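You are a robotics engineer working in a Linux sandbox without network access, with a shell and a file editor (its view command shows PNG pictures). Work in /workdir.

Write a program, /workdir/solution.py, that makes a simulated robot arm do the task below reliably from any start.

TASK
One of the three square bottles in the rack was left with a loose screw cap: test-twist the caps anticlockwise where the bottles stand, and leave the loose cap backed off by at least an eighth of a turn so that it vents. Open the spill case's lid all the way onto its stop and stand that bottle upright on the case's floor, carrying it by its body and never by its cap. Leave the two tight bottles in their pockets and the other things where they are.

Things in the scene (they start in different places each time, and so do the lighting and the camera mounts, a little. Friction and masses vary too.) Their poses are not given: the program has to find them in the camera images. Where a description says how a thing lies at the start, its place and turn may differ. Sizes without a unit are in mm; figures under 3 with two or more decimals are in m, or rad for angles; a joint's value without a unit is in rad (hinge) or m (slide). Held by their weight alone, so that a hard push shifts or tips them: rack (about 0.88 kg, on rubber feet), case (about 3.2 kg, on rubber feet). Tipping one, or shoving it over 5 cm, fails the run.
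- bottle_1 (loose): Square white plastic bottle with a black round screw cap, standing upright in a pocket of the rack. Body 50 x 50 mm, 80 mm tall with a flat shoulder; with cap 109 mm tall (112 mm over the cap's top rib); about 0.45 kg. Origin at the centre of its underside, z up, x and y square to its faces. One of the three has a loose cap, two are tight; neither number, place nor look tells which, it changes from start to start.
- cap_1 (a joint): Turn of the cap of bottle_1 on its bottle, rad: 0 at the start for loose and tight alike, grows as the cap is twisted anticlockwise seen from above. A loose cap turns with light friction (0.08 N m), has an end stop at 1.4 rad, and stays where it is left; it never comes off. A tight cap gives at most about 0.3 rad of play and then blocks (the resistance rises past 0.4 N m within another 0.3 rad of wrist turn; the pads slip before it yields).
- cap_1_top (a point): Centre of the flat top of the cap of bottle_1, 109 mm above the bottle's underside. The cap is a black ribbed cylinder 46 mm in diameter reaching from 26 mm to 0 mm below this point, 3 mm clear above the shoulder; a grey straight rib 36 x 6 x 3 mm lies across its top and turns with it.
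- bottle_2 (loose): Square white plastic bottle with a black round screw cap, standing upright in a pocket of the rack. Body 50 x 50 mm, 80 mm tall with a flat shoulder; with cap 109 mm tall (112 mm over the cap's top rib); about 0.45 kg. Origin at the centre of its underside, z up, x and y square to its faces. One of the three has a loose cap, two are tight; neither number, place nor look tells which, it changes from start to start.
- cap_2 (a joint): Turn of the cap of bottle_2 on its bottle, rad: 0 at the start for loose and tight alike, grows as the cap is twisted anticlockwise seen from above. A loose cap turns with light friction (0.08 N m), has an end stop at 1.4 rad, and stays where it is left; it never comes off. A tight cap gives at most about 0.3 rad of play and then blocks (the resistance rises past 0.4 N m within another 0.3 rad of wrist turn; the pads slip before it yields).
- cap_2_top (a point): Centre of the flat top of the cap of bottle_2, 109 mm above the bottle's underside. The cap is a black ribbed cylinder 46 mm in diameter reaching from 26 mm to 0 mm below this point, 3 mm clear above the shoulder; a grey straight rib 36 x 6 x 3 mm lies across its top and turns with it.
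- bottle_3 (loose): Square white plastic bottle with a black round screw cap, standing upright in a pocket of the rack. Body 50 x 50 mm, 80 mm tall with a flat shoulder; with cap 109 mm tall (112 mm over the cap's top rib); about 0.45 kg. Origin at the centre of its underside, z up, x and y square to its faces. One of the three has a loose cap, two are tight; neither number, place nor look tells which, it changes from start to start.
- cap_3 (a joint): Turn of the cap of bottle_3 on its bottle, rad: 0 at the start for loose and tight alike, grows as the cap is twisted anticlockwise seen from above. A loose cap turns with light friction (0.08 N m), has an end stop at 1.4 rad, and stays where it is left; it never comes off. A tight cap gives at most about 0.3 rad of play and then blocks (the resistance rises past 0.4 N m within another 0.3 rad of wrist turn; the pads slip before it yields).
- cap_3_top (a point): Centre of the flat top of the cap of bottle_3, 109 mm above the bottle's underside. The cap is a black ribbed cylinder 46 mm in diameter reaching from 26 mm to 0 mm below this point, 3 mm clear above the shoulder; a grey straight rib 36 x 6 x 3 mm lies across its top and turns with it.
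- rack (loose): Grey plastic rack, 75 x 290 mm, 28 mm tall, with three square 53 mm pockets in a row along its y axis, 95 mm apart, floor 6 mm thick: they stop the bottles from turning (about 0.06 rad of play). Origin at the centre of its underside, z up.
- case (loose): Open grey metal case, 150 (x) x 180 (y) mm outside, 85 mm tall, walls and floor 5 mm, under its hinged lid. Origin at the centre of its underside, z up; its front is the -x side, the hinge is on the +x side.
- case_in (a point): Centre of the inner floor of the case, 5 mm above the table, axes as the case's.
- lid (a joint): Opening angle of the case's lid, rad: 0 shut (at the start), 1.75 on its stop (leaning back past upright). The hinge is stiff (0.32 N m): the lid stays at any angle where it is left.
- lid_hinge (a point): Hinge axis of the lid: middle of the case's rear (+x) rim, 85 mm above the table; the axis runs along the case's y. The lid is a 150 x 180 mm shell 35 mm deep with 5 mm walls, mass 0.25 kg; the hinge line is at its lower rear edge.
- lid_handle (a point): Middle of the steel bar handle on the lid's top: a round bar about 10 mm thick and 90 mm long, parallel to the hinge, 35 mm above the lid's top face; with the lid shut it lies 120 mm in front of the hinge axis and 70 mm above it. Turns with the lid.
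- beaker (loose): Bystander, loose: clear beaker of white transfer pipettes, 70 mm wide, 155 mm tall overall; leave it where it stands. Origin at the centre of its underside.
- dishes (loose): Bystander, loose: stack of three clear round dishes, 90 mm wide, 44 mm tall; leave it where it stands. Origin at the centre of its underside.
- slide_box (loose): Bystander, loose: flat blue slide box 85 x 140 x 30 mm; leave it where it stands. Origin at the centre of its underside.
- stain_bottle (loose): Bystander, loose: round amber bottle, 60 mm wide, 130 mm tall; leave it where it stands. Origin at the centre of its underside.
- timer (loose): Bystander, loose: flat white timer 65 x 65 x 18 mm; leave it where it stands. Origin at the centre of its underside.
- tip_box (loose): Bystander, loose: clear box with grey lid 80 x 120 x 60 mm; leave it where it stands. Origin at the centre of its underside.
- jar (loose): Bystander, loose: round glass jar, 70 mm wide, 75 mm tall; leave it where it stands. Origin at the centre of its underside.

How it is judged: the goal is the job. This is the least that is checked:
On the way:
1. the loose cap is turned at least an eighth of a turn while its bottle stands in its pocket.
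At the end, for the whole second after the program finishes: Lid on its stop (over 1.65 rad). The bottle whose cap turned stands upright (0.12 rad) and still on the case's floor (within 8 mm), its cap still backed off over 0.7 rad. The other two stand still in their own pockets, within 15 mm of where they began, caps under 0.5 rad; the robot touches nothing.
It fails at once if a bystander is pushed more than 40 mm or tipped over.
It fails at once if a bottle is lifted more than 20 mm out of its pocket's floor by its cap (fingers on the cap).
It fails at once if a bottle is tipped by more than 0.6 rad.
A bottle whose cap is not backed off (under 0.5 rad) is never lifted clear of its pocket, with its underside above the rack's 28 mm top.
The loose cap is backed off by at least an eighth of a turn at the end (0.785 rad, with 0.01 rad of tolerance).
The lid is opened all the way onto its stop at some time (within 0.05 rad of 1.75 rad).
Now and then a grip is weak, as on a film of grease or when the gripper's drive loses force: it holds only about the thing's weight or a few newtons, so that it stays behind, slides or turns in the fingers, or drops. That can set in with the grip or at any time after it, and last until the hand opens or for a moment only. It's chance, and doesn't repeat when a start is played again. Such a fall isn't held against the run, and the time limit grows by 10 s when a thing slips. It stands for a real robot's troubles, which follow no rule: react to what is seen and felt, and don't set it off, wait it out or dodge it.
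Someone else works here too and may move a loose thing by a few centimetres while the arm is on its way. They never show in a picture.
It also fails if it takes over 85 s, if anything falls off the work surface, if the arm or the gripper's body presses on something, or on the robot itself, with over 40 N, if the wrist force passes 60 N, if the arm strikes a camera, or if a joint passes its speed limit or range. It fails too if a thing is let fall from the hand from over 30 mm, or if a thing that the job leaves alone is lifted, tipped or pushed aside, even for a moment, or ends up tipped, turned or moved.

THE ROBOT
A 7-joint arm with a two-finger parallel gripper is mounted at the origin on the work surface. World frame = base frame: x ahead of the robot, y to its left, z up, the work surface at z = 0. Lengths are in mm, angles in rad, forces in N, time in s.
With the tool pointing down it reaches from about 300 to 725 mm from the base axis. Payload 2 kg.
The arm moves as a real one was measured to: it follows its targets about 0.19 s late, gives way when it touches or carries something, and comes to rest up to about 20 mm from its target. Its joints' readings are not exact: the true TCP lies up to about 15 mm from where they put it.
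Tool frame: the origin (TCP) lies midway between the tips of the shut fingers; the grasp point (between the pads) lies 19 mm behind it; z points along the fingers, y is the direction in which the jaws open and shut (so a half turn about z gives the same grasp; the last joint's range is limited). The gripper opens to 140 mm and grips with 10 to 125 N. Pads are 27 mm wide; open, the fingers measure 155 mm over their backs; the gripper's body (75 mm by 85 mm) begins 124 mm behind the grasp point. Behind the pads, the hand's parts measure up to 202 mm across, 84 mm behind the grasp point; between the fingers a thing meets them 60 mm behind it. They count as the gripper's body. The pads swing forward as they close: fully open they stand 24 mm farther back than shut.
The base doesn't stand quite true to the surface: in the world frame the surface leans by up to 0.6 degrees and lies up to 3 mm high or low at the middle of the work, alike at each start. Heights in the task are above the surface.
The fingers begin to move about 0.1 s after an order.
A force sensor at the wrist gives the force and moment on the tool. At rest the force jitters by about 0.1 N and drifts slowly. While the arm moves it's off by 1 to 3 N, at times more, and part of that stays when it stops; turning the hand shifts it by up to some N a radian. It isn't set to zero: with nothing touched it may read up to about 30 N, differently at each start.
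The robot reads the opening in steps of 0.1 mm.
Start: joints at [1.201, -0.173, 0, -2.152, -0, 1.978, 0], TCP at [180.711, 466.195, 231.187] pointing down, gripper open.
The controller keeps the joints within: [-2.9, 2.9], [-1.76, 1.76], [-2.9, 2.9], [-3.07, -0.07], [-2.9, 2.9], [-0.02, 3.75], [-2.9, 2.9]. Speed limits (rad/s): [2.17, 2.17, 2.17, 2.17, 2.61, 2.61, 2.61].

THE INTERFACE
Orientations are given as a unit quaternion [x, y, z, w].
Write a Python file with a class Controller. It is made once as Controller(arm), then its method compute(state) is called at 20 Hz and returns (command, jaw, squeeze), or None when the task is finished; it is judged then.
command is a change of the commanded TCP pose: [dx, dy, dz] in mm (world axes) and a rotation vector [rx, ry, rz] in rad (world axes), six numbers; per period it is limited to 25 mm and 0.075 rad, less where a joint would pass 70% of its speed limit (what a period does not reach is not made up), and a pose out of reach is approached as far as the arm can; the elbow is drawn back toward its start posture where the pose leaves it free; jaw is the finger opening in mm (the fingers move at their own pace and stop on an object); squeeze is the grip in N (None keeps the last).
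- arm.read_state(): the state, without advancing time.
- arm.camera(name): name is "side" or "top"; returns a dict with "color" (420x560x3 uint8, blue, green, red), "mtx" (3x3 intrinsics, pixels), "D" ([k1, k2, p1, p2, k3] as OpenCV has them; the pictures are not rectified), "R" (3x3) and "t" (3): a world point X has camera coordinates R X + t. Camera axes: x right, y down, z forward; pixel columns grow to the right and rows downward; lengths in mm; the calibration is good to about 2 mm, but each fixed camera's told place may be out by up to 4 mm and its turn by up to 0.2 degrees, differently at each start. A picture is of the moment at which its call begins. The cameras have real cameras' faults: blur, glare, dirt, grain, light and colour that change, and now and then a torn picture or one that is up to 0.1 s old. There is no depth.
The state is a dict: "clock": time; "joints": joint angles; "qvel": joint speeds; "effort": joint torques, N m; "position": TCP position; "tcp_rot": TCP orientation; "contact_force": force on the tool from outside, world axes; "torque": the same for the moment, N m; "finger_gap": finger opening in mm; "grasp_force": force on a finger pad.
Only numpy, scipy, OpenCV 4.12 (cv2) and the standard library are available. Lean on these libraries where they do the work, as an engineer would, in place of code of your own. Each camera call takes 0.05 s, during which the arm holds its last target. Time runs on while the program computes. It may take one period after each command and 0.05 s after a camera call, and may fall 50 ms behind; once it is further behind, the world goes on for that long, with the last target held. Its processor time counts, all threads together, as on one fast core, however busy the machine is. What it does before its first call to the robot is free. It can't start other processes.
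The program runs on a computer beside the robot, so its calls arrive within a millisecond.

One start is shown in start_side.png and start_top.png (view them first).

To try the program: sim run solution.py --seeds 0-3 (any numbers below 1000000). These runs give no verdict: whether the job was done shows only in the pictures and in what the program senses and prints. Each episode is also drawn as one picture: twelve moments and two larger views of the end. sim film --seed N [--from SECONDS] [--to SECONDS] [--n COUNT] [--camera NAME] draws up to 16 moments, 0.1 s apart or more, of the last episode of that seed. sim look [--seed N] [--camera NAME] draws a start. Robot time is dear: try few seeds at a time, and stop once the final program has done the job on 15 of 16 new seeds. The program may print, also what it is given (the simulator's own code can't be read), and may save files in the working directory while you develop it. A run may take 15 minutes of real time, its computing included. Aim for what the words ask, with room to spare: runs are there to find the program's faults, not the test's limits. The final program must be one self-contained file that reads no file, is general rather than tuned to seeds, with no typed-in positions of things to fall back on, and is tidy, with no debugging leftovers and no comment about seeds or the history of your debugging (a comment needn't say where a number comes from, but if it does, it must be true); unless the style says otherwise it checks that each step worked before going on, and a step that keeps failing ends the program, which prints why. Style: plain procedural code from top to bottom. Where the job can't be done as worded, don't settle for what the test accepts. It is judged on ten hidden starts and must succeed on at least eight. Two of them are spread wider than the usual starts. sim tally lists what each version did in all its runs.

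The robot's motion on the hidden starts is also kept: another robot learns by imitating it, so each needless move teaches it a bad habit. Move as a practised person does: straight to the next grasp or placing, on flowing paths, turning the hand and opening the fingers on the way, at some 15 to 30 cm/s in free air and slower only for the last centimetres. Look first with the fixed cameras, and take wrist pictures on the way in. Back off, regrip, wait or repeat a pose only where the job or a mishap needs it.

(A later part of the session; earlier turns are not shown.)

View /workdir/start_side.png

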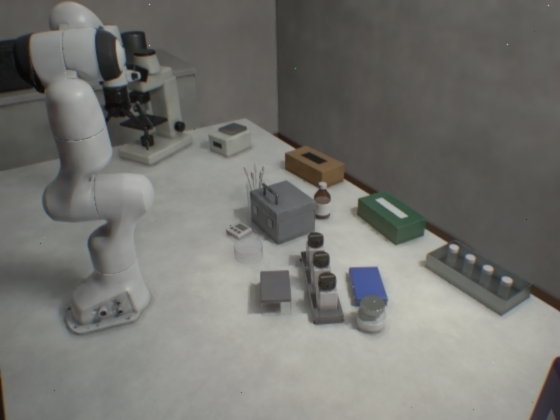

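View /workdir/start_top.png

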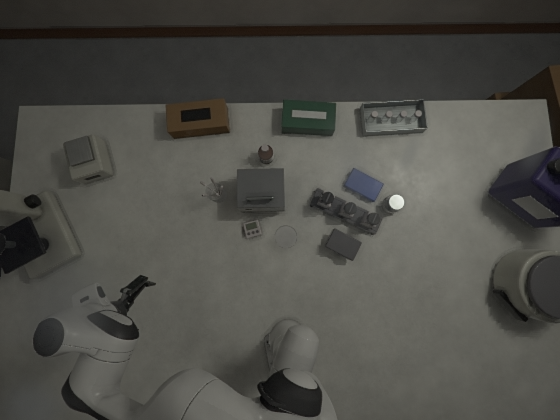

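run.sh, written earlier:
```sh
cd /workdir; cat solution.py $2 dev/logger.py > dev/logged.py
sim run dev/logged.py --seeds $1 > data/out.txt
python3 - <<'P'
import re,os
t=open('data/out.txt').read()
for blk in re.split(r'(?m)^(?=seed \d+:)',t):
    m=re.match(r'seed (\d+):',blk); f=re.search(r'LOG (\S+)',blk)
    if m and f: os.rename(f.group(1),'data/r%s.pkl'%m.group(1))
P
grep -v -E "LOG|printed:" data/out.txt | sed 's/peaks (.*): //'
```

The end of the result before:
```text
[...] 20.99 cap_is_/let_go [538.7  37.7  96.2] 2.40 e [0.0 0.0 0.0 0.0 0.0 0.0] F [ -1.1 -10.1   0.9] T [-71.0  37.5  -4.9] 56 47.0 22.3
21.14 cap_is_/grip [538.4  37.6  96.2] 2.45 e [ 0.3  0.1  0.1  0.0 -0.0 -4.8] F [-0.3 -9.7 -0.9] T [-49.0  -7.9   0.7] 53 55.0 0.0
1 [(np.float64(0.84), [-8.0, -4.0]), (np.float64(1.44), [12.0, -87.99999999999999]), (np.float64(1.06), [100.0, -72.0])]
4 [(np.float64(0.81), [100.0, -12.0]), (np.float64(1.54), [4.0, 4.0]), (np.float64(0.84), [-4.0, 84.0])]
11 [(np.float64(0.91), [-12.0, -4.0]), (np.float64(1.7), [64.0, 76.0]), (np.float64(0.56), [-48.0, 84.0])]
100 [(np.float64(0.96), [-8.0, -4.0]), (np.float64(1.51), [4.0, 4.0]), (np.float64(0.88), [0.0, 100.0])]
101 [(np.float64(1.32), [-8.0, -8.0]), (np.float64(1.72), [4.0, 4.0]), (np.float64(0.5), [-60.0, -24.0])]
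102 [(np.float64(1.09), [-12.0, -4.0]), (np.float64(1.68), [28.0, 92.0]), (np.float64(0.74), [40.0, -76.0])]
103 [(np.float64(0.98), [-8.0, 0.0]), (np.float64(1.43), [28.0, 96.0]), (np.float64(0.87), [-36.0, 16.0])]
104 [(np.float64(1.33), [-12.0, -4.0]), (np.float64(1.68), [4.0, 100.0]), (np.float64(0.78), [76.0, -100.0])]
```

```bash
cd /workdir; PYTHONPATH=dev python3 - <<'E'
from ed import rep,between
between('    start, unloaded = robot.pose[5]','    speed, turned','''    start, resistance = robot.pose[5], [-way * robot.state["torque"][2]]
''')
rep('''        blocked = way * (unloaded - robot.state["torque"][2]) > 0.3
''','''        resistance.append(-way * robot.state["torque"][2])
        # The sensor's zero wanders as the hand turns, so it is a quick rise that marks a block.
        blocked = resistance[-1] > min(min(resistance[-9:]) + 0.33, resistance[0] + 0.55)
''')
between('    for _ in range(TRIES):\n        if not (yield from reach(robot, rack','    raise StepFailed("a cap','''    screwed_down = True
    for _ in range(TRIES):
        jaw = 80 if robot.jaw < CAP_WIDTH else OPEN_JAW  # wider until the first cap has been touched
        if not (yield from reach(robot, rack, point, turn, jaw, OVER_CAPS_Z, case)):
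            continue
        if (yield from grip(robot, CAP_WIDTH, CAP_SQUEEZE, 30)):
            turned = yield from twist(robot, 1)
            loose, tight = CAP_STOP < turned < CAP_STOP + 0.21, screwed_down and turned < 0.9
            if loose or tight:
                yield from let_go(robot, OPEN_JAW)
                print(f"A cap blocked after {turned:.2f} rad: it is {'loose' if loose else 'tight'}.")
                return loose
            print("The pads slipped on a cap; screwing it down to test it afresh.")
            yield from let_go(robot, 56)
            gripped = yield from grip(robot, CAP_WIDTH, CAP_SQUEEZE, 30)
            screwed_down = gripped and (yield from twist(robot, -1)) < FULL_TWIST
        yield from let_go(robot, OPEN_JAW)
''')
rep("or None if it did not.","or infinity if it did not.")
rep("turned if blocked else None","turned if blocked else np.inf")
rep("point, turn, 70,","point, turn, OPEN_JAW,")
rep("let_go(robot, 70)","let_go(robot, OPEN_JAW)")
rep("BAR_SQUEEZE = 20.0\n","OPEN_JAW = 70.0\nBAR_SQUEEZE = 20.0\n")
rep("CAP_SQUEEZE = 22.0","CAP_SQUEEZE = 24.0")
rep("- width < 3 and","- width < 4 and")
rep("if score < 0.6:","if score < 1.0:")
between('        print("MOVED"','        thing.pose = pose','        print(f"Something has been moved by {np.linalg.norm(pose[:2] - thing.pose[:2]):.0f} mm; following it.")\n')
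between('            print(f"bump','            halt(','            print("The fingers met something on the way; backing off.")\n')
rep('''        if gripping and not holding(robot, BAR_WIDTH):
''','''        if gripping and not holding(robot, BAR_WIDTH):
            print("The handle slipped from the fingers.")
''')
rep('''LID_STOP - 0.2:
''','''LID_STOP - 0.2:
            print("The lid is on its stop.")
''')
rep('''            return holding(robot, width)
    return False
''','''            if holding(robot, width):
                return True
            break
    print("The fingers did not get a firm hold.")
    return False
''')
rep('''            return
        if np.linalg.norm(robot.pose[:2] - taken_at[:2]) > 10:
''','''            print("The vented bottle stands in the case.")
            return
        print("The bottle slipped from the fingers.")
        if np.linalg.norm(robot.pose[:2] - taken_at[:2]) > 10:
''')
rep("The bottle slipped from the fingers, but is seen standing in the case.","It is seen standing in the case.")
import ed
open('solution.py','w').write(''.join(l for l in ed.s.splitlines(True) if '#DBG' not in l))
E
sed -n '1,62p;205,800p' solution.py
```

```bash
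cd /workdir; bash dev/run.sh 5 /tmp/i2.py; bash dev/run.sh 105-109;  python3 dev/check.py 5 105 106 107 108 109; python3 dev/tw.py 5 105 106 107 108 109
```

View /workdir/pics/x.png

```text
"""Open the spill case, find the loose cap by feel, vent it and stand its bottle in the case.

The job is the generator do_job(); every yield in it is one control period.
Units are mm, rad, N, N m and s. A thing's pose is (x, y, turn) as the side camera sees it.
A hand pose is (x, y, z, tilt about x, tilt about y, turn); at turn 0 the jaws open along y.
"""
from types import SimpleNamespace

import cv2
import numpy as np
from scipy.spatial.transform import Rotation

cv2.setNumThreads(1)

UP = np.array([0.0, 0.0, 1.0])
QUARTER = np.pi / 2
PERIOD = 0.05
LOOK_EVERY = 0.19
TRIES = 3

POCKETS = (95.0, 0.0, -95.0)
CAP_WIDTH = 46.0
BODY_WIDTH = 50.0
BAR_WIDTH = 10.0
HINGE = np.array([75.0, 0.0, 85.0])
HANDLE = np.array([-120.0, 0.0, 70.0])
LID_RIM = np.array([-150.0, 0.0, 0.0])
LID_STOP = 1.75
CAP_STOP = 1.4
FULL_TWIST = CAP_STOP + 0.33

# Heights of the fingertips above the surface.
CAP_GRIP_Z = 94.0
BODY_GRIP_Z = 52.0
OVER_CAPS_Z = 135.0
CARRY_Z = 194.0  # clears the other caps even with the bottle slid down to the fingertips
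OVER_LID_Z = 246.0

OPEN_JAW = 70.0
BAR_SQUEEZE = 20.0
CAP_SQUEEZE = 24.0
BODY_SQUEEZE = 35.0

# The arm: link geometry (a, d, quarter turns of twist), and joint behaviour fitted to moves in free air.
REACH = 715.0
LINKS = ((0, 333, 0), (0, 0, -1), (0, 316, 1), (82.5, 0, 1), (-82.5, 384, -1), (0, 0, 1), (88, 0, 1))
JOINT_STIFFNESS = np.array([31.0, 15.0, 53.0, 4.9, 47.0, 15.0, 17.0])
JOINT_DAMPING = np.array([4.5, 2.8, 8.9, 1.65, 5.1, 1.8, 2.2])
JOINT_FRICTION = np.array([0.23, 0.25, 0.25, 0.2, 0.8, 0.37, 0.37])
TOOL_STIFFNESS = np.repeat([55e-6, 0.83], 3)
TOOL_DAMPING = np.repeat([2.2e-6, 0.12], 3)
JOINT_INERTIA = 0.075
TOOL_INERTIA = np.array([0.2e-6, 0.3e-6, 1.15e-6, 0, 0, 0])
ELBOW_RETURN = 0.72
JOINT_STEP_LIMIT = 0.62 * PERIOD * np.repeat([2.17, 2.61], [4, 3])
SENSOR_TO_PADS = 0.24  # m


class StepFailed(Exception):
    """A step that could not be made to work."""


    a, b = (points - view.eye) @ view.KR.T, (points + tangents - view.eye) @ view.KR.T
    along = unit(b[:, :2] / b[:, 2:] - a[:, :2] / a[:, 2:]).astype(np.float32)
    u, v, w = a.T.astype(np.float32)[:, None, :] + (view.KR @ shifts.T).astype(np.float32)[:, :, None]
    gradient = cv2.remap(view.soft if soft else view.sharp, u / w, v / w, cv2.INTER_LINEAR)
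    step = gradient[..., 1] * along[:, 0] - gradient[..., 0] * along[:, 1]
    signed, unsigned = np.float32([0.85 * brighter, np.where(brighter, 0.15, 0.5)])
    return (step @ signed + np.abs(step) @ unsigned) / (np.abs(signed) + unsigned).sum()


def grid(reach, step):
    ticks = np.arange(-reach, reach + step / 2, step)
    return np.stack(np.meshgrid(ticks, ticks, 0.0), -1).reshape(-1, 3)


def search(sights, pose, shifts, turns, coarse=False):
    """Best match and its pose on a grid about a pose; sights are pairs of a view and the thing's edges."""
    scores = np.zeros((len(turns), len(shifts)))
    for view, edges in sights:
        points, tangents, brighter = (e[::max(1, len(e) // 40) if coarse else 1] for e in edges)
        for k, turn in enumerate(turns):
            placed = to_world(pose + [0, 0, turn], points), tangents @ turn_z(pose[2] + turn).T, brighter
            scores[k] += match(view, placed, shifts, coarse)
    k, i = np.unravel_index(scores.argmax(), scores.shape)
    return scores[k, i] / len(sights), pose + [*shifts[i, :2], turns[k]]


def refine(sights, pose, reach):
    for span, step in ((reach, 3.0), (3.6, 1.2), (1.2, 0.4)):
        score, pose = search(sights, pose, grid(span, step), np.arange(-2, 3) * step / 80)
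    return score, pose


def find(name, shape, views, cell, turns):
    """Search the whole work area for a thing, cell by cell, with both cameras."""
    guesses = []
    for x in np.arange(310 + cell / 2, 750, cell):
        for y in np.arange(-440 + cell / 2, 440, cell):
            for turn in turns:
                pose = np.array([x, y, turn])
                guesses.append(search(sights_of(shape, pose, views), pose, grid(cell / 2 - 5, 10),
                                      np.arange(-3, 4) * 0.16, coarse=True))
    guesses.sort(key=lambda guess: -guess[0])
    score, pose = max((search(sights_of(shape, pose, views), pose, grid(12, 3), np.arange(-3, 4) * 0.03)
                       for _, pose in guesses[:6]), key=lambda fit: fit[0])
    if score < 0.45:
        raise StepFailed(f"the {name} is not to be seen")
    return pose


def make_thing(shape, pose, side):
    score, pose = search(sights_of(shape, pose, [side]), pose, grid(5, 0.5), [0.0])
    return SimpleNamespace(shape=shape, pose=pose, score=score, last_seen=pose)


def survey(robot):
    """Find the case and the rack. The rack, seen by both cameras, also shows how far the two disagree."""
    views = top, side = [make_view([robot.arm.camera(name) for _ in range(2)]) for name in ("top", "side")]
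    guess = find("rack", RACK, views, 220, (-0.56, 0.56))
    from_top, from_side = (refine(sights_of(RACK, guess, [view]), guess, 21)[1] for view in views)
    robot.offset = np.r_[from_side[:2] - from_top[:2], 0.0]
    top.eye = top.eye + robot.offset
    guess = find("case", case_shape(0), views, 110, (0.0,))
    return [make_thing(shape, refine(sights_of(shape, pose, views), pose, 3)[1], side)
            for shape, pose in ((case_shape(0), guess), (RACK, from_side))]


def side_view(robot):
    return make_view([robot.arm.camera("side")])


def was_moved(thing, view):
    """Whether two pictures running have shown the thing in a new place; if so, its pose is updated."""
    sights = sights_of(thing.shape, thing.pose, [view])
    here, _ = search(sights, thing.pose, grid(1, 1), [0.0])
    before, thing.last_seen = thing.last_seen, thing.pose
    if here > 0.8 * thing.score:
        return False
    _, guess = search(sights, thing.pose, grid(64, 8), np.arange(-3, 4) * 0.1, coarse=True)
    score, pose = refine(sights, guess, 9)
    if score < max(here + 0.2, 0.6 * thing.score):
        return False
    thing.last_seen = pose
    if np.linalg.norm(pose[:2] - before[:2]) < 4:
        print(f"Something has been moved by {np.linalg.norm(pose[:2] - thing.pose[:2]):.0f} mm; following it.")
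        thing.pose = pose
    return thing.pose is pose


def find_fallen_bottle(robot, others):
    """Look below the hand for an upright bottle that is not one of the others."""
    view = side_view(robot)
    pose = np.r_[(robot.pose[:3] + robot.offset)[:2], robot.pose[5] - QUARTER]
    shifts = grid(100, 4)
    apart = np.linalg.norm(others[:, None] - to_world(pose, [0, 0, 0]) - shifts, axis=2).min(0) > 40
    score, pose = search(sights_of(BOTTLE_TOP, pose, [view]), pose, shifts[apart], [0.0])
    if score < 1.0:
        raise StepFailed("the bottle slipped from the fingers and is not seen standing")
    return make_thing(BOTTLE_TOP, pose, view)


def see_fingers(robot, view, state):
    """Update how far, across the line of sight, the fingers are from where the joints' readings put them."""
    robot.sight = unit(state["position"] - view.eye)
    right = unit(np.cross(robot.sight, UP))
    shifts = grid(24, 1) @ [right, np.cross(right, robot.sight), robot.sight]
    edges = visible_edges(on_fingers(FINGER, state), view.eye, on_fingers([FINGER_LINKS], state))
    robot.votes = 0.8 * robot.votes + np.maximum(match(view, edges, shifts), 0) ** 2
    if robot.votes.max() > 1.5:
        robot.offset = shifts[robot.votes.argmax()] + robot.sight * (robot.offset @ robot.sight)


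def see_lid(case, view, about):
    """The lid's angle, near the one given; the case's shape is brought up to date with it."""
    angles = np.clip(about + np.arange(-6, 7) * 0.05, 0, LID_STOP)
    lids = [sights_of([moved(LID, turn_y(a), HINGE)], case.pose, [view], [CASE_BODY]) for a in angles]
    angle = angles[np.argmax([search(lid, case.pose, grid(0, 1), [0.0])[0] for lid in lids])]
    case.shape = case_shape(angle)
    case.score, _ = search(sights_of(case.shape, case.pose, [view]), case.pose, grid(1, 1), [0.0])
    return angle


# ---------------------------------------------------------------- driving the arm

def hand_rotation(pose):
    return Rotation.from_euler("zxy", [-pose[5], np.pi + pose[3], pose[4]])


def read_pose(state, near_turn):
    upright = Rotation.from_matrix(Rotation.from_quat(state["tcp_rot"]).as_matrix() * [1, -1, -1])
    turn, roll, pitch = upright.as_euler("zxy")
    return np.r_[state["position"], roll, pitch, near_turn + (turn - near_turn + np.pi) % (2 * np.pi) - np.pi]


def make_robot(arm):
    """point runs along the path towards goal; sent is the arm's target; offset is seen less read position."""
    state = arm.read_state()
    pose = read_pose(state, 0.0)
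    return SimpleNamespace(
        arm=arm, state=state, pose=pose, ticked_at=state["clock"] - PERIOD,
        goal=pose.copy(), strokes=[], point=pose, velocity=np.zeros(6),
        sent=pose, trim=np.zeros(6), sliding=np.zeros(7), overrun=1.0,
        jaw=state["finger_gap"], squeeze=BAR_SQUEEZE, force_before_grip=np.zeros(3),
        offset=np.zeros(3), sight=UP, votes=0.0)


def jacobian(state):
    frame, origin, columns = np.eye(3), np.zeros(3), []
    for (a, d, twist), angle in zip(LINKS, state["joints"]):
        origin = origin + a * frame[:, 0]
        frame = frame @ cv2.Rodrigues(np.array([twist * QUARTER, 0.0, 0.0]))[0] @ turn_z(angle)
        origin = origin + d * frame[:, 2]
        columns.append(np.r_[np.cross(frame[:, 2], state["position"] - origin), frame[:, 2]])
    return np.transpose(columns)


def elbow_bend(pose):
    """How far the elbow is from straight. Near full stretch it is the joint that limits the speed."""
    hand = hand_rotation(pose).as_matrix()[:, 2]
    outward = unit(pose[:3] * [1, 1, 0])
    wrist = pose[:3] - 351 * hand - 88 * unit(outward - hand * (outward @ hand)) - 333 * UP
    return np.arccos(min(1.0, (wrist @ wrist - 327 ** 2 - 393 ** 2) / (2 * 327 * 393)))


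def lead(robot, velocity, speeding_up):
    """How far the target must run ahead of the hand to overcome the joints' inertia, damping and friction."""
    J = jacobian(robot.state)
    inverse = np.linalg.pinv(J)
    rates = inverse @ velocity - (np.eye(7) - inverse @ J)[:, 2] * ELBOW_RETURN * robot.state["joints"][2]
    robot.sliding = np.clip(robot.sliding + rates * PERIOD / 0.001, -1, 1)
    drag = (np.diag(JOINT_DAMPING) + J.T * TOOL_DAMPING @ J) @ rates + JOINT_FRICTION * robot.sliding
    drag += JOINT_INERTIA * (inverse @ speeding_up) + J.T @ (TOOL_INERTIA * speeding_up)
    return J @ np.linalg.solve(np.diag(JOINT_STIFFNESS) + J.T * TOOL_STIFFNESS @ J, drag)


def sense(robot):
    robot.state = robot.arm.read_state()
    robot.pose = read_pose(robot.state, robot.pose[5])
    return robot.state["clock"]


def path_at(robot, times):
    """The path's points at the given times. Every stroke starts briskly and ends gently."""
    points = np.tile(robot.goal, (len(times), 1))
    for s in robot.strokes:
        done = np.clip((times - s.start) / s.time, 0, 1)
        points -= np.outer((1 - done) ** 3 * (1 + 3 * done), s.change)
    return points


def tick(robot, free=True):
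    """One control period along the path. In free air, what the hand strays from it is trimmed out."""
    now = sense(robot)
    robot.strokes = [s for s in robot.strokes if s.start + s.time > now + PERIOD]
    point = path_at(robot, np.array([now + PERIOD]))[0]
    elapsed = max(now - robot.ticked_at, PERIOD)
    velocity = (point - robot.point) / elapsed
    speeding_up = (velocity - robot.velocity) / elapsed
    robot.point, robot.velocity, robot.ticked_at = point, velocity, now
    if free and robot.overrun == 1:
        limit = np.repeat([40.0, 0.1], 3)
        correction = np.clip(2.0 * (point - 0.12 * velocity + 0.004 * speeding_up - robot.pose), -limit, limit)
        robot.trim = np.clip(robot.trim + correction * PERIOD, -limit, limit)
        velocity = velocity + correction
    change = point + robot.trim + lead(robot, velocity, speeding_up) - robot.sent
    joint_steps = np.linalg.pinv(jacobian(robot.state)) @ change
    joint_steps[3] = elbow_bend(robot.sent + change) - elbow_bend(robot.sent)
    robot.overrun = max(1.0, np.linalg.norm(change[:3]) / 24.5, np.linalg.norm(change[3:]) / 0.072,
                        *np.abs(joint_steps / JOINT_STEP_LIMIT))
    change /= robot.overrun
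    spin = (hand_rotation(robot.sent + change) * hand_rotation(robot.sent).inv()).as_rotvec()
    robot.sent = robot.sent + change
    yield np.r_[change[:3], spin], robot.jaw, robot.squeeze
    sense(robot)


def wait(robot, seconds, free=True):
    for _ in range(round(seconds / PERIOD)):
        yield from tick(robot, free)


def stroke(robot, change, time=None):
    """Add a smooth stroke to the path, starting now. Strokes that overlap blend into one sweep."""
    change = np.r_[change, np.zeros(6 - len(change))]
    length, turn = np.linalg.norm(change.reshape(2, 3), axis=1)
    time = time or max(0.3 + length / 195, 0.3 + turn / 0.85, 0.115 * np.sqrt(length))
    time = max(time, 0.1 + 1.8 * np.sqrt(abs(elbow_bend(robot.goal + change) - elbow_bend(robot.goal))))
    robot.strokes.append(SimpleNamespace(change=change, start=sense(robot), time=time))
    robot.goal = robot.goal + change
    return robot.strokes[-1]


def halt(robot, pose):
    """Drop the rest of the path and stay at the given pose."""
    robot.strokes, robot.goal, robot.point, robot.velocity = [], pose.copy(), pose, np.zeros(6)


def settle(robot):
    for _ in range(12):
        if np.all(np.abs(robot.goal - robot.pose) < [3, 3, 3.5, 0.02, 0.02, 0.03]):
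            return
        yield from tick(robot)


def side_force(robot):
    """Level force on the pads, from the wrist's moment, which is far steadier than its force reading."""
    return np.cross(UP, robot.state["torque"]) / SENSOR_TO_PADS


def give_way(robot, force):
    """Yield a little to a force of more than a newton."""
    robot.goal[:3] += 0.1 * force * (1 - 1 / max(np.linalg.norm(force), 1.0))


def met_something(robot, forces, limits):
    """Add the present force to the list; tell whether the last two stand out from those before by the limits."""
    forces.append(side_force(robot) + robot.state["contact_force"][2] * UP)
    return len(forces) > 6 and np.any(np.abs(forces[-2:] - np.median(forces[-20:], axis=0)).min(0) > limits)


# ---------------------------------------------------------------- reaching and gripping

def aim(robot, thing, point, turn, lean=0.0):
    """The hand pose with the fingertips at a point of a thing; leaning, they point along the thing's x."""
    tilt = -lean * turn_z(thing.pose[2])[:2, 1]
    return np.r_[to_world(thing.pose, point) - robot.offset, tilt, thing.pose[2] + turn]


def lid_distance(case, points):
    """Level distance of points from the open lid."""
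    from_middle = to_local(case.pose, points)[..., :2] - [106, 0]
    return np.linalg.norm(np.maximum(np.abs(from_middle) - [30, 90], 0), axis=-1)


def plan_arch(robot, target, clear_z, open_case=None, carrying=False):
    """Rise, cross over and come down on the target, each stroke starting as early as the clearances allow.
< truncated lines 338-353 >
...e any(s.start + s.time > new.start for s in robot.strokes[:-1]):
            points = path_at(robot, new.start + np.arange(0, 4, PERIOD))
            if np.all(points[:, 2] > floor(points) - 1):
                return
            new.start += PERIOD

    rise = (clear_z - robot.offset[2] if carrying else floor(np.linspace(start, target, 50)).max()) - start[2]
    if rise > 0:
        stroke(robot, (rise + 6) * UP, 0.35 + rise / 170)
    crossing = (target - start) * [1, 1, 0, 1, 1, 1]
    if carrying and floor(np.linspace(start, target, 50)).max() > robot.goal[2]:
        back = np.r_[turn_z(open_case.pose[2])[:, 0], 0, 0, 0]
        delay_until_clear(stroke(robot, back * (crossing @ back)))
        crossing -= back * (crossing @ back)
    delay_until_clear(stroke(robot, crossing))
    delay_until_clear(stroke(robot, target - robot.goal, 0.45 + abs(target[2] - robot.goal[2]) / 150))


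def reach(robot, thing, point, turn, jaw, clear_z, open_case=None, lean=0.0):
    """Bring the open fingers down on a point of a thing, watching both on the way.

    Returns whether they got there without meeting anything.
    """
    plan_arch(robot, aim(robot, thing, point, turn, lean), clear_z, open_case)
    start, looked_at = robot.pose, 0.0
    forces = []
    while robot.strokes:
        yield from tick(robot)
        if met_something(robot, forces, [2.5, 2.5, 7]):
            print("The fingers met something on the way; backing off.")
            halt(robot, robot.pose)
            stroke(robot, 30 * UP)
            yield from wait(robot, 0.45, free=False)
            return False
        to_go = np.linalg.norm(robot.goal[:2] - robot.pose[:2])
        if jaw < robot.jaw or np.linalg.norm(robot.pose[:2] - start[:2]) > min(25, to_go - 10):
            robot.jaw = jaw
        if to_go < 150 and robot.pose[2] > robot.goal[2] + 22 and robot.state["clock"] > looked_at + LOOK_EVERY:
            looked_at, state = robot.state["clock"], robot.state
            view = side_view(robot)
            if was_moved(thing, view):
                halt(robot, robot.point)
                plan_arch(robot, aim(robot, thing, point, turn, lean), clear_z, open_case)
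            if robot.pose[2] > max(OVER_CAPS_Z + 25, robot.goal[2] + 35):
                see_fingers(robot, view, state)
            change = aim(robot, thing, point, turn, lean) - robot.goal
            if np.abs(change).max() > 0.5:
                stroke(robot, change)
    yield from settle(robot)
    return True


def holding(robot, width):
    return -2.2 < robot.state["finger_gap"] - width < 4 and robot.state["grasp_force"] > 0.5


def grip(robot, width, squeeze, least_gap):
    """Close on a thing, giving way to whichever finger touches first. Returns whether it is held."""
    jaws = turn_z(robot.pose[5])[:, 1]
    robot.squeeze, robot.force_before_grip = squeeze, side_force(robot)
    forces = [robot.force_before_grip] * 2
    while robot.jaw > width - 2 and robot.state["finger_gap"] > width + 2.5:
        robot.jaw -= 3.0
        yield from tick(robot)
        forces.append(side_force(robot))
        push = (forces[-1] - forces[-3]) @ jaws
        if robot.state["grasp_force"] > 0.05 and abs(push) > 0.2:
            off_centre = np.sign(push) * (robot.state["finger_gap"] + 1.5 - width) / 2
            miss = off_centre + (robot.pose - robot.goal)[:3] @ jaws
            shift = jaws * miss
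            if abs(robot.sight @ jaws) > 0.55:
                # The camera cannot judge along its line of sight, so the miss is mostly put down to that.
                doubt = jaws + 12 * robot.sight * (robot.sight @ jaws)
                shift = doubt * miss / (doubt @ jaws)
                robot.offset = robot.offset - shift
            robot.jaw = robot.state["finger_gap"] - 3
            stroke(robot, shift, 0.15 + abs(miss) / 40)
            break
    while robot.jaw > width + 3:
        robot.jaw -= 3.0
        yield from tick(robot)
    robot.jaw = least_gap
    for _ in range(12):
        yield from tick(robot, free=False)
        if robot.state["grasp_force"] > 0.7 * squeeze and not robot.strokes:
            if holding(robot, width):
                return True
            break
    print("The fingers did not get a firm hold.")
    return False


def let_go(robot, jaw):
    robot.jaw = jaw
    for _ in range(20):
        yield from tick(robot, free=False)
        if robot.state["finger_gap"] > jaw - 6:
            return
    raise StepFailed("the fingers do not open")


# ---------------------------------------------------------------- the lid

def swing_lid(robot, case, point, angle, end, gripping):
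    """Follow a point of the lid along its arc. Returns the angle reached and whether the stop was felt."""
    frame = turn_z(case.pose[2])
    angles = np.linspace(0, LID_STOP + 0.3, 100)
    travels = [on_lid(point, a)[0] - on_lid(point, angle)[0] for a in angles]
    start, unloaded = robot.pose, side_force(robot)
    reached, speed, blocked = angle, 0.0, False
    while not blocked and angle < (end + 0.3 if end == LID_STOP else end - 0.1):
        if gripping and not holding(robot, BAR_WIDTH):
            print("The handle slipped from the fingers.")
            break
        speed = min(speed + 0.15, 1.2, max(0.2, 4.0 * (end - angle)))
        step = on_lid(point, angle + speed * PERIOD) - on_lid(point, angle)
        bar_rolling = gripping * BAR_WIDTH / 2 * speed * PERIOD * UP
        robot.goal[:3] += frame @ step + bar_rolling
        angle += speed * PERIOD
        yield from tick(robot, free=False)
        back, sideways, _ = (side_force(robot) - unloaded) @ frame
        give_way(robot, sideways * frame[:, 1])
        reached = np.interp((robot.pose - start)[:3] @ frame[:, 0], travels, angles)
        # Near the stop it takes only about 11 N to tip the case.
        blocked = -back > np.interp(LID_STOP - reached, [0.03, 0.15, 0.45], [5, 8.5, 14])
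    halt(robot, robot.pose - 4 * blocked * np.r_[frame[:, 0], 0, 0, 0])
    return reached, blocked and reached > LID_STOP - 0.13


def lid_lean(case):
    """How far the hand leans to work the lid: not at all if it can follow the handle all the way upright."""
    handle, rim = (np.linalg.norm(to_world(case.pose, on_lid(p, LID_STOP))[:2]) for p in (HANDLE, LID_RIM))
    return 0.0 if handle < REACH else np.clip((rim - 640) / 400, 0.03, 0.35)


def pull_lid(robot, case, angle):
    """Swing the lid by its handle: onto the stop if that is within reach, else far enough to be pushed."""
    lean = lid_lean(case)
    end, jaw = (1.3, 30) if lean else (LID_STOP, 22)
    tips = on_lid(HANDLE, angle) - (20 - 12 * lean) * turn_y(-lean)[:, 2]
    felt_stop = False
    if (yield from reach(robot, case, tips, QUARTER, 44, tips[2] + 52, lean=lean)):
        if (yield from grip(robot, BAR_WIDTH, BAR_SQUEEZE, 0)):
            angle, felt_stop = yield from swing_lid(robot, case, HANDLE, angle, end, True)
        yield from let_go(robot, jaw)
    return angle, felt_stop


def push_lid(robot, case, angle):
    """Push the raised lid by its rim onto the stop, with the back of a finger."""
    run_up, lean = angle - 0.13, lid_lean(case)
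    tips = on_lid(LID_RIM, run_up) - turn_y(-lean) @ [robot.jaw / 2 + 7.5, 0, 21]
    if not (yield from reach(robot, case, tips, QUARTER, robot.jaw, OVER_LID_Z + 3 + 20 * lean, lean=lean)):
        return angle, False
    reached, felt_stop = yield from swing_lid(robot, case, LID_RIM, run_up, LID_STOP, False)
    stroke(robot, -(12 + 20 * lean) * turn_z(case.pose[2])[:, 0])
    yield from wait(robot, 0.2, free=False)
    return reached, felt_stop


def open_lid(robot, case):
    angle = 0.0
    for _ in range(TRIES + 2):
        angle, felt_stop = yield from (pull_lid if angle < 0.95 else push_lid)(robot, case, angle)
        angle = see_lid(case, side_view(robot), angle)
        if felt_stop and angle > LID_STOP - 0.2:
            print("The lid is on its stop.")
            return
    raise StepFailed("the lid does not open onto its stop")


# ---------------------------------------------------------------- the caps

def wrist_room(thing, point):
    """The most that the hand can be turned anticlockwise, from the thing's own turn, at a point of it."""
    x, y, _ = to_world(thing.pose, point)
    return np.arctan2(y, x) + 2.7 - thing.pose[2]


def twist(robot, way):
    """Turn the held cap (way 1: anticlockwise). Returns the turn at which it blocked, or infinity if it did not."""
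    start, resistance = robot.pose[5], [-way * robot.state["torque"][2]]
    speed, turned, blocked = 0.0, 0.0, False
    while not blocked and way * (robot.goal[5] - start) < FULL_TWIST:
        if not holding(robot, CAP_WIDTH) or robot.state["grasp_force"] < CAP_SQUEEZE / 2:
            break
        speed = min(speed + 0.2, np.interp(turned, [0.3, 0.5, CAP_STOP - 0.35, CAP_STOP - 0.05], [0.6, 1.1, 1.1, 0.45]))
        robot.goal[5] += way * speed * PERIOD
        yield from tick(robot, free=False)
        give_way(robot, side_force(robot) - robot.force_before_grip)
        turned = way * (robot.pose[5] - start)
        resistance.append(-way * robot.state["torque"][2])
        # The sensor's zero wanders as the hand turns, so it is a quick rise that marks a block.
        blocked = resistance[-1] > min(min(resistance[-9:]) + 0.33, resistance[0] + 0.55)
    halt(robot, robot.pose)
    return turned if blocked else np.inf


def cap_is_loose(robot, rack, case, pocket):
    """Test-twist a cap. A tight one blocks early; a loose one runs on to its end stop and is left there."""
    point = [0, pocket, CAP_GRIP_Z]
    beside_lid = lid_distance(case, to_world(rack.pose, point)) < 88
    turn = min(0.8 if beside_lid else 0.1, wrist_room(rack, point) - FULL_TWIST)
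    screwed_down = True
    for _ in range(TRIES):
        jaw = 80 if robot.jaw < CAP_WIDTH else OPEN_JAW  # wider until the first cap has been touched
        if not (yield from reach(robot, rack, point, turn, jaw, OVER_CAPS_Z, case)):
            continue
        if (yield from grip(robot, CAP_WIDTH, CAP_SQUEEZE, 30)):
            turned = yield from twist(robot, 1)
            loose, tight = CAP_STOP < turned < CAP_STOP + 0.21, screwed_down and turned < 0.9
            if loose or tight:
                yield from let_go(robot, OPEN_JAW)
                print(f"A cap blocked after {turned:.2f} rad: it is {'loose' if loose else 'tight'}.")
                return loose
            print("The pads slipped on a cap; screwing it down to test it afresh.")
            yield from let_go(robot, 56)
            gripped = yield from grip(robot, CAP_WIDTH, CAP_SQUEEZE, 30)
            screwed_down = gripped and (yield from twist(robot, -1)) < FULL_TWIST
        yield from let_go(robot, OPEN_JAW)
    raise StepFailed("a cap cannot be gripped well enough to test it")


def vent_loose_cap(robot, rack, case):
    """Returns the pocket of the loose cap. The nearest cap comes first, unless the lid leaves little room there."""
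    cramped = lid_distance(case, to_world(rack.pose, [0, POCKETS[0], 0])) < 88
    for pocket in POCKETS[::-1] if cramped else POCKETS:
        if (yield from cap_is_loose(robot, rack, case, pocket)):
            return pocket
    raise StepFailed("all three caps feel tight")


# ---------------------------------------------------------------- the bottle

def carry(robot, case, standing_z):
    """Bring the held bottle down on the case's floor; standing_z is the hand's height when it stands.

    Returns whether it was felt to land there, rather than lost or stopped on the way.
    """
    point = [-8, 0, standing_z + robot.offset[2] + 5]
    turn = QUARTER * np.clip(round((robot.pose[5] - case.pose[2]) / QUARTER), 0, 1)
    plan_arch(robot, aim(robot, case, point, turn), CARRY_Z, case, carrying=True)
    looked_at, forces = 0.0, []
    while holding(robot, BODY_WIDTH) and robot.goal[2] > standing_z - 40:
        landing = np.linalg.norm(robot.goal[:3] - robot.point[:3]) < 6 and len(forces) > 10
        if landing:
            robot.goal[2] -= 25 * PERIOD
        if robot.state["grasp_force"] < BODY_SQUEEZE / 2:
            robot.squeeze = 2 * BODY_SQUEEZE
        yield from tick(robot, free=not landing)
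        lifted, to_go = robot.pose[2] - standing_z, np.linalg.norm(robot.goal[:2] - robot.pose[:2])
        if met_something(robot, forces, [5, 5, 4 if landing else 7]) and to_go < 30:
            halt(robot, robot.pose)
            return lifted < 38
        if to_go < 200 and lifted > 90 and robot.state["clock"] > looked_at + LOOK_EVERY:
            looked_at = robot.state["clock"]
            if was_moved(case, side_view(robot)):
                halt(robot, robot.point)
                plan_arch(robot, aim(robot, case, point, turn), CARRY_Z, case, carrying=True)
    halt(robot, robot.point)
    return False


def move_bottle(robot, rack, case, pocket):
    """Take the bottle by its body and stand it in the case; if it slips out, take it up from where it stands."""
    holder, point = rack, [0, pocket, BODY_GRIP_Z]
    others = to_world(rack.pose, [[0, y, 0] for y in POCKETS if y != pocket])
    for _ in range(TRIES + 1):
        turn = QUARTER if wrist_room(holder, point) > QUARTER else 0.0
        if not (yield from reach(robot, holder, point, turn, OPEN_JAW, OVER_CAPS_Z, case)):
            continue
        # The fingers may not close as far as the cap's width, so the bottle can never hang by its cap.
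        firm = yield from grip(robot, BODY_WIDTH, BODY_SQUEEZE, CAP_WIDTH + 1)
        taken_at, landed, tries = robot.pose, False, 0
        while firm and holding(robot, BODY_WIDTH) and not landed:
            tries += 1
            if tries > TRIES:
                raise StepFailed("the bottle cannot be brought down on the case's floor")
            landed = yield from carry(robot, case, taken_at[2])
        yield from let_go(robot, OPEN_JAW)
        if landed:
            yield from wait(robot, stroke(robot, (OVER_CAPS_Z - robot.goal[2]) * UP).time, free=False)
            print("The vented bottle stands in the case.")
            return
        print("The bottle slipped from the fingers.")
        if np.linalg.norm(robot.pose[:2] - taken_at[:2]) > 10:
            yield from wait(robot, 0.6)
            holder, point = find_fallen_bottle(robot, others), [0, 0, BODY_GRIP_Z - 3]
            if np.all(np.abs(to_local(case.pose, to_world(holder.pose, point))[:2]) < [65, 80]):
                print("It is seen standing in the case.")
                return
    raise StepFailed("the bottle cannot be held")


# ---------------------------------------------------------------- the job

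def do_job(robot):
    case, rack = survey(robot)
    yield from open_lid(robot, case)
    pocket = yield from vent_loose_cap(robot, rack, case)
    yield from move_bottle(robot, rack, case, pocket)


class Controller:
    def __init__(self, arm):
        self.job = do_job(make_robot(arm))
```

```text
seed 5: ran (29.68 s, 0.18 s of it while the program computed)
  {'wrist_N': 12.57, 'joint_speed': 0.45}
    The lid is on its stop.
    A cap blocked after 0.31 rad: it is tight.
    A cap blocked after 0.32 rad: it is tight.
    A cap blocked after 1.49 rad: it is loose.
    The fingers met something on the way; backing off.
    The vented bottle stands in the case.
1 run
seed 105: ran (23.67 s, 0.22 s of it while the program computed)
  {'wrist_N': 7.63, 'joint_speed': 0.45}
    The lid is on its stop.
    A cap blocked after 1.49 rad: it is loose.
    The vented bottle stands in the case.
seed 106: ran (20.48 s, 0.18 s of it while the program computed)
  {'wrist_N': 6.69, 'joint_speed': 0.51}
    The lid is on its stop.
    A cap blocked after 1.49 rad: it is loose.
    The vented bottle stands in the case.
seed 107: ran (30.27 s, 0.23 s of it while the program computed)
  {'wrist_N': 6.72, 'joint_speed': 0.44}
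    The lid is on its stop.
    A cap blocked after 0.31 rad: it is tight.
    A cap blocked after 0.31 rad: it is tight.
    A cap blocked after 1.49 rad: it is loose.
    The vented bottle stands in the case.
seed 108: ran (27.37 s, 0.23 s of it while the program computed)
  {'wrist_N': 10.56, 'joint_speed': 0.57}
    The lid is on its stop.
    A cap blocked after 0.31 rad: it is tight.
    A cap blocked after 0.31 rad: it is tight.
    A cap blocked after 1.49 rad: it is loose.
    The vented bottle stands in the case.
seed 109: ran (20.35 s, 0.2 s of it while the program computed)
  {'wrist_N': 5.96, 'joint_speed': 0.38}
    Stopped: the lid does not open onto its stop
5 run
5 lid 1.72 dcase [-0.4  0.8] drack [-0.8 -0.8] capside 3.2 case [551.7 220.5  -0.4] rack [576.6 -42.    4.7] q7 -2.49 q4 -1.50 [] 0
105 lid 1.72 dcase [-1.6  0.6] drack [-0.8  1.6] capside 3.0 case [511.7 304.6   0.4] rack [ 493.2 -245.    -4. ] q7 -1.53 q4 -1.45 [] 0
106 lid 1.71 dcase [-2.2 -1.2] drack [0.4 0.8] capside 2.1 case [495.5 267.3  -0.8] rack [ 529.  -215.8    1.7] q7 -2.03 q4 -1.07 [] 0
107 lid 1.71 dcase [0.4 4.6] drack [ 0.4 -0.8] capside 3.3 case [585.5 156.4  -1.8] rack [ 482.4 -279.7   -0.9] q7 -2.19 q4 -1.44 [] 0
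108 lid 1.77 dcase [ 0.4 -0.8] drack [-0.4  0. ] capside 3.0 case [442.5 217.1  -1.1] rack [ 585.4 -250.8   -2.3] q7 -1.93 q4 -1.58 [] 0
109 lid 1.76 dcase [-1.  -0.8] drack [0. 0.] capside 0.0 case [609.1 136.4  -1. ] rack [463.8 -44.6   1. ] q7 -1.29 q4 -1.49 [] 0
5 12.8 psi 0.57-0.88 0 0 4 7 4 6 4 7 4 4 8 15 25 38 | 53 57 -6 -8 -5 -5
5 16.0 psi 0.56-0.88 0 0 5 4 4 5 6 2 4 5 8 20 32 44 | 58 61 -11 -8 -9 -11
5 19.3 psi 1.05-2.54 0 0 5 3 9 8 10 9 9 7 9 9 9 8 9 11 13 12 13 13 14 14 13 16 17 19 21 22 23 26 28 27 28 32 31 32 33 36 35 38 40 83 | 116 131 31 30 30 34
105 13.1 psi -0.29-1.20 0 1 5 5 12 9 12 13 12 12 13 13 15 13 12 15 16 15 16 19 17 15 16 17 17 18 19 19 19 19 20 16 18 17 17 17 18 19 20 18 26 68 | 101 90 9 10 10 12
106 10.4 psi 0.28-1.77 0 1 5 4 9 7 7 8 10 8 8 9 9 10 9 12 11 10 11 13 14 11 12 14 14 15 14 16 15 16 17 15 16 17 17 19 19 20 19 20 28 69 | 102 84 10 12 12 12
107 13.2 psi 0.01-0.33 0 -1 1 8 10 6 6 8 7 6 10 20 32 45 | 58 64 -3 -4 -2 -6
107 16.4 psi 0.02-0.33 0 2 6 12 11 5 9 9 9 10 11 23 32 43 | 56 61 1 -3 -2 -7
107 19.6 psi 0.01-1.50 0 -3 -2 4 4 2 4 3 6 5 2 3 2 2 2 1 0 1 2 2 2 -5 -3 -6 -9 -7 -8 -8 -10 -12 -14 -15 -15 -19 -18 -19 -18 -21 -21 -20 -16 23 | 46 36 -31 -32 -31 -26
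108 10.0 psi -0.13-0.19 0 -2 1 14 13 8 9 8 9 10 14 21 33 45 | 59 61 1 -2 -1 -1
108 13.3 psi -0.13-0.19 0 0 0 5 2 1 6 5 5 6 10 19 31 42 | 56 60 -5 -3 -4 -7
108 16.5 psi -0.12-1.37 0 2 8 10 14 10 11 13 11 11 12 12 11 11 11 13 11 11 12 12 12 9 10 10 9 10 10 11 9 10 10 8 8 8 8 8 9 9 11 9 9 49 | 86 83 0 -1 0 2
```

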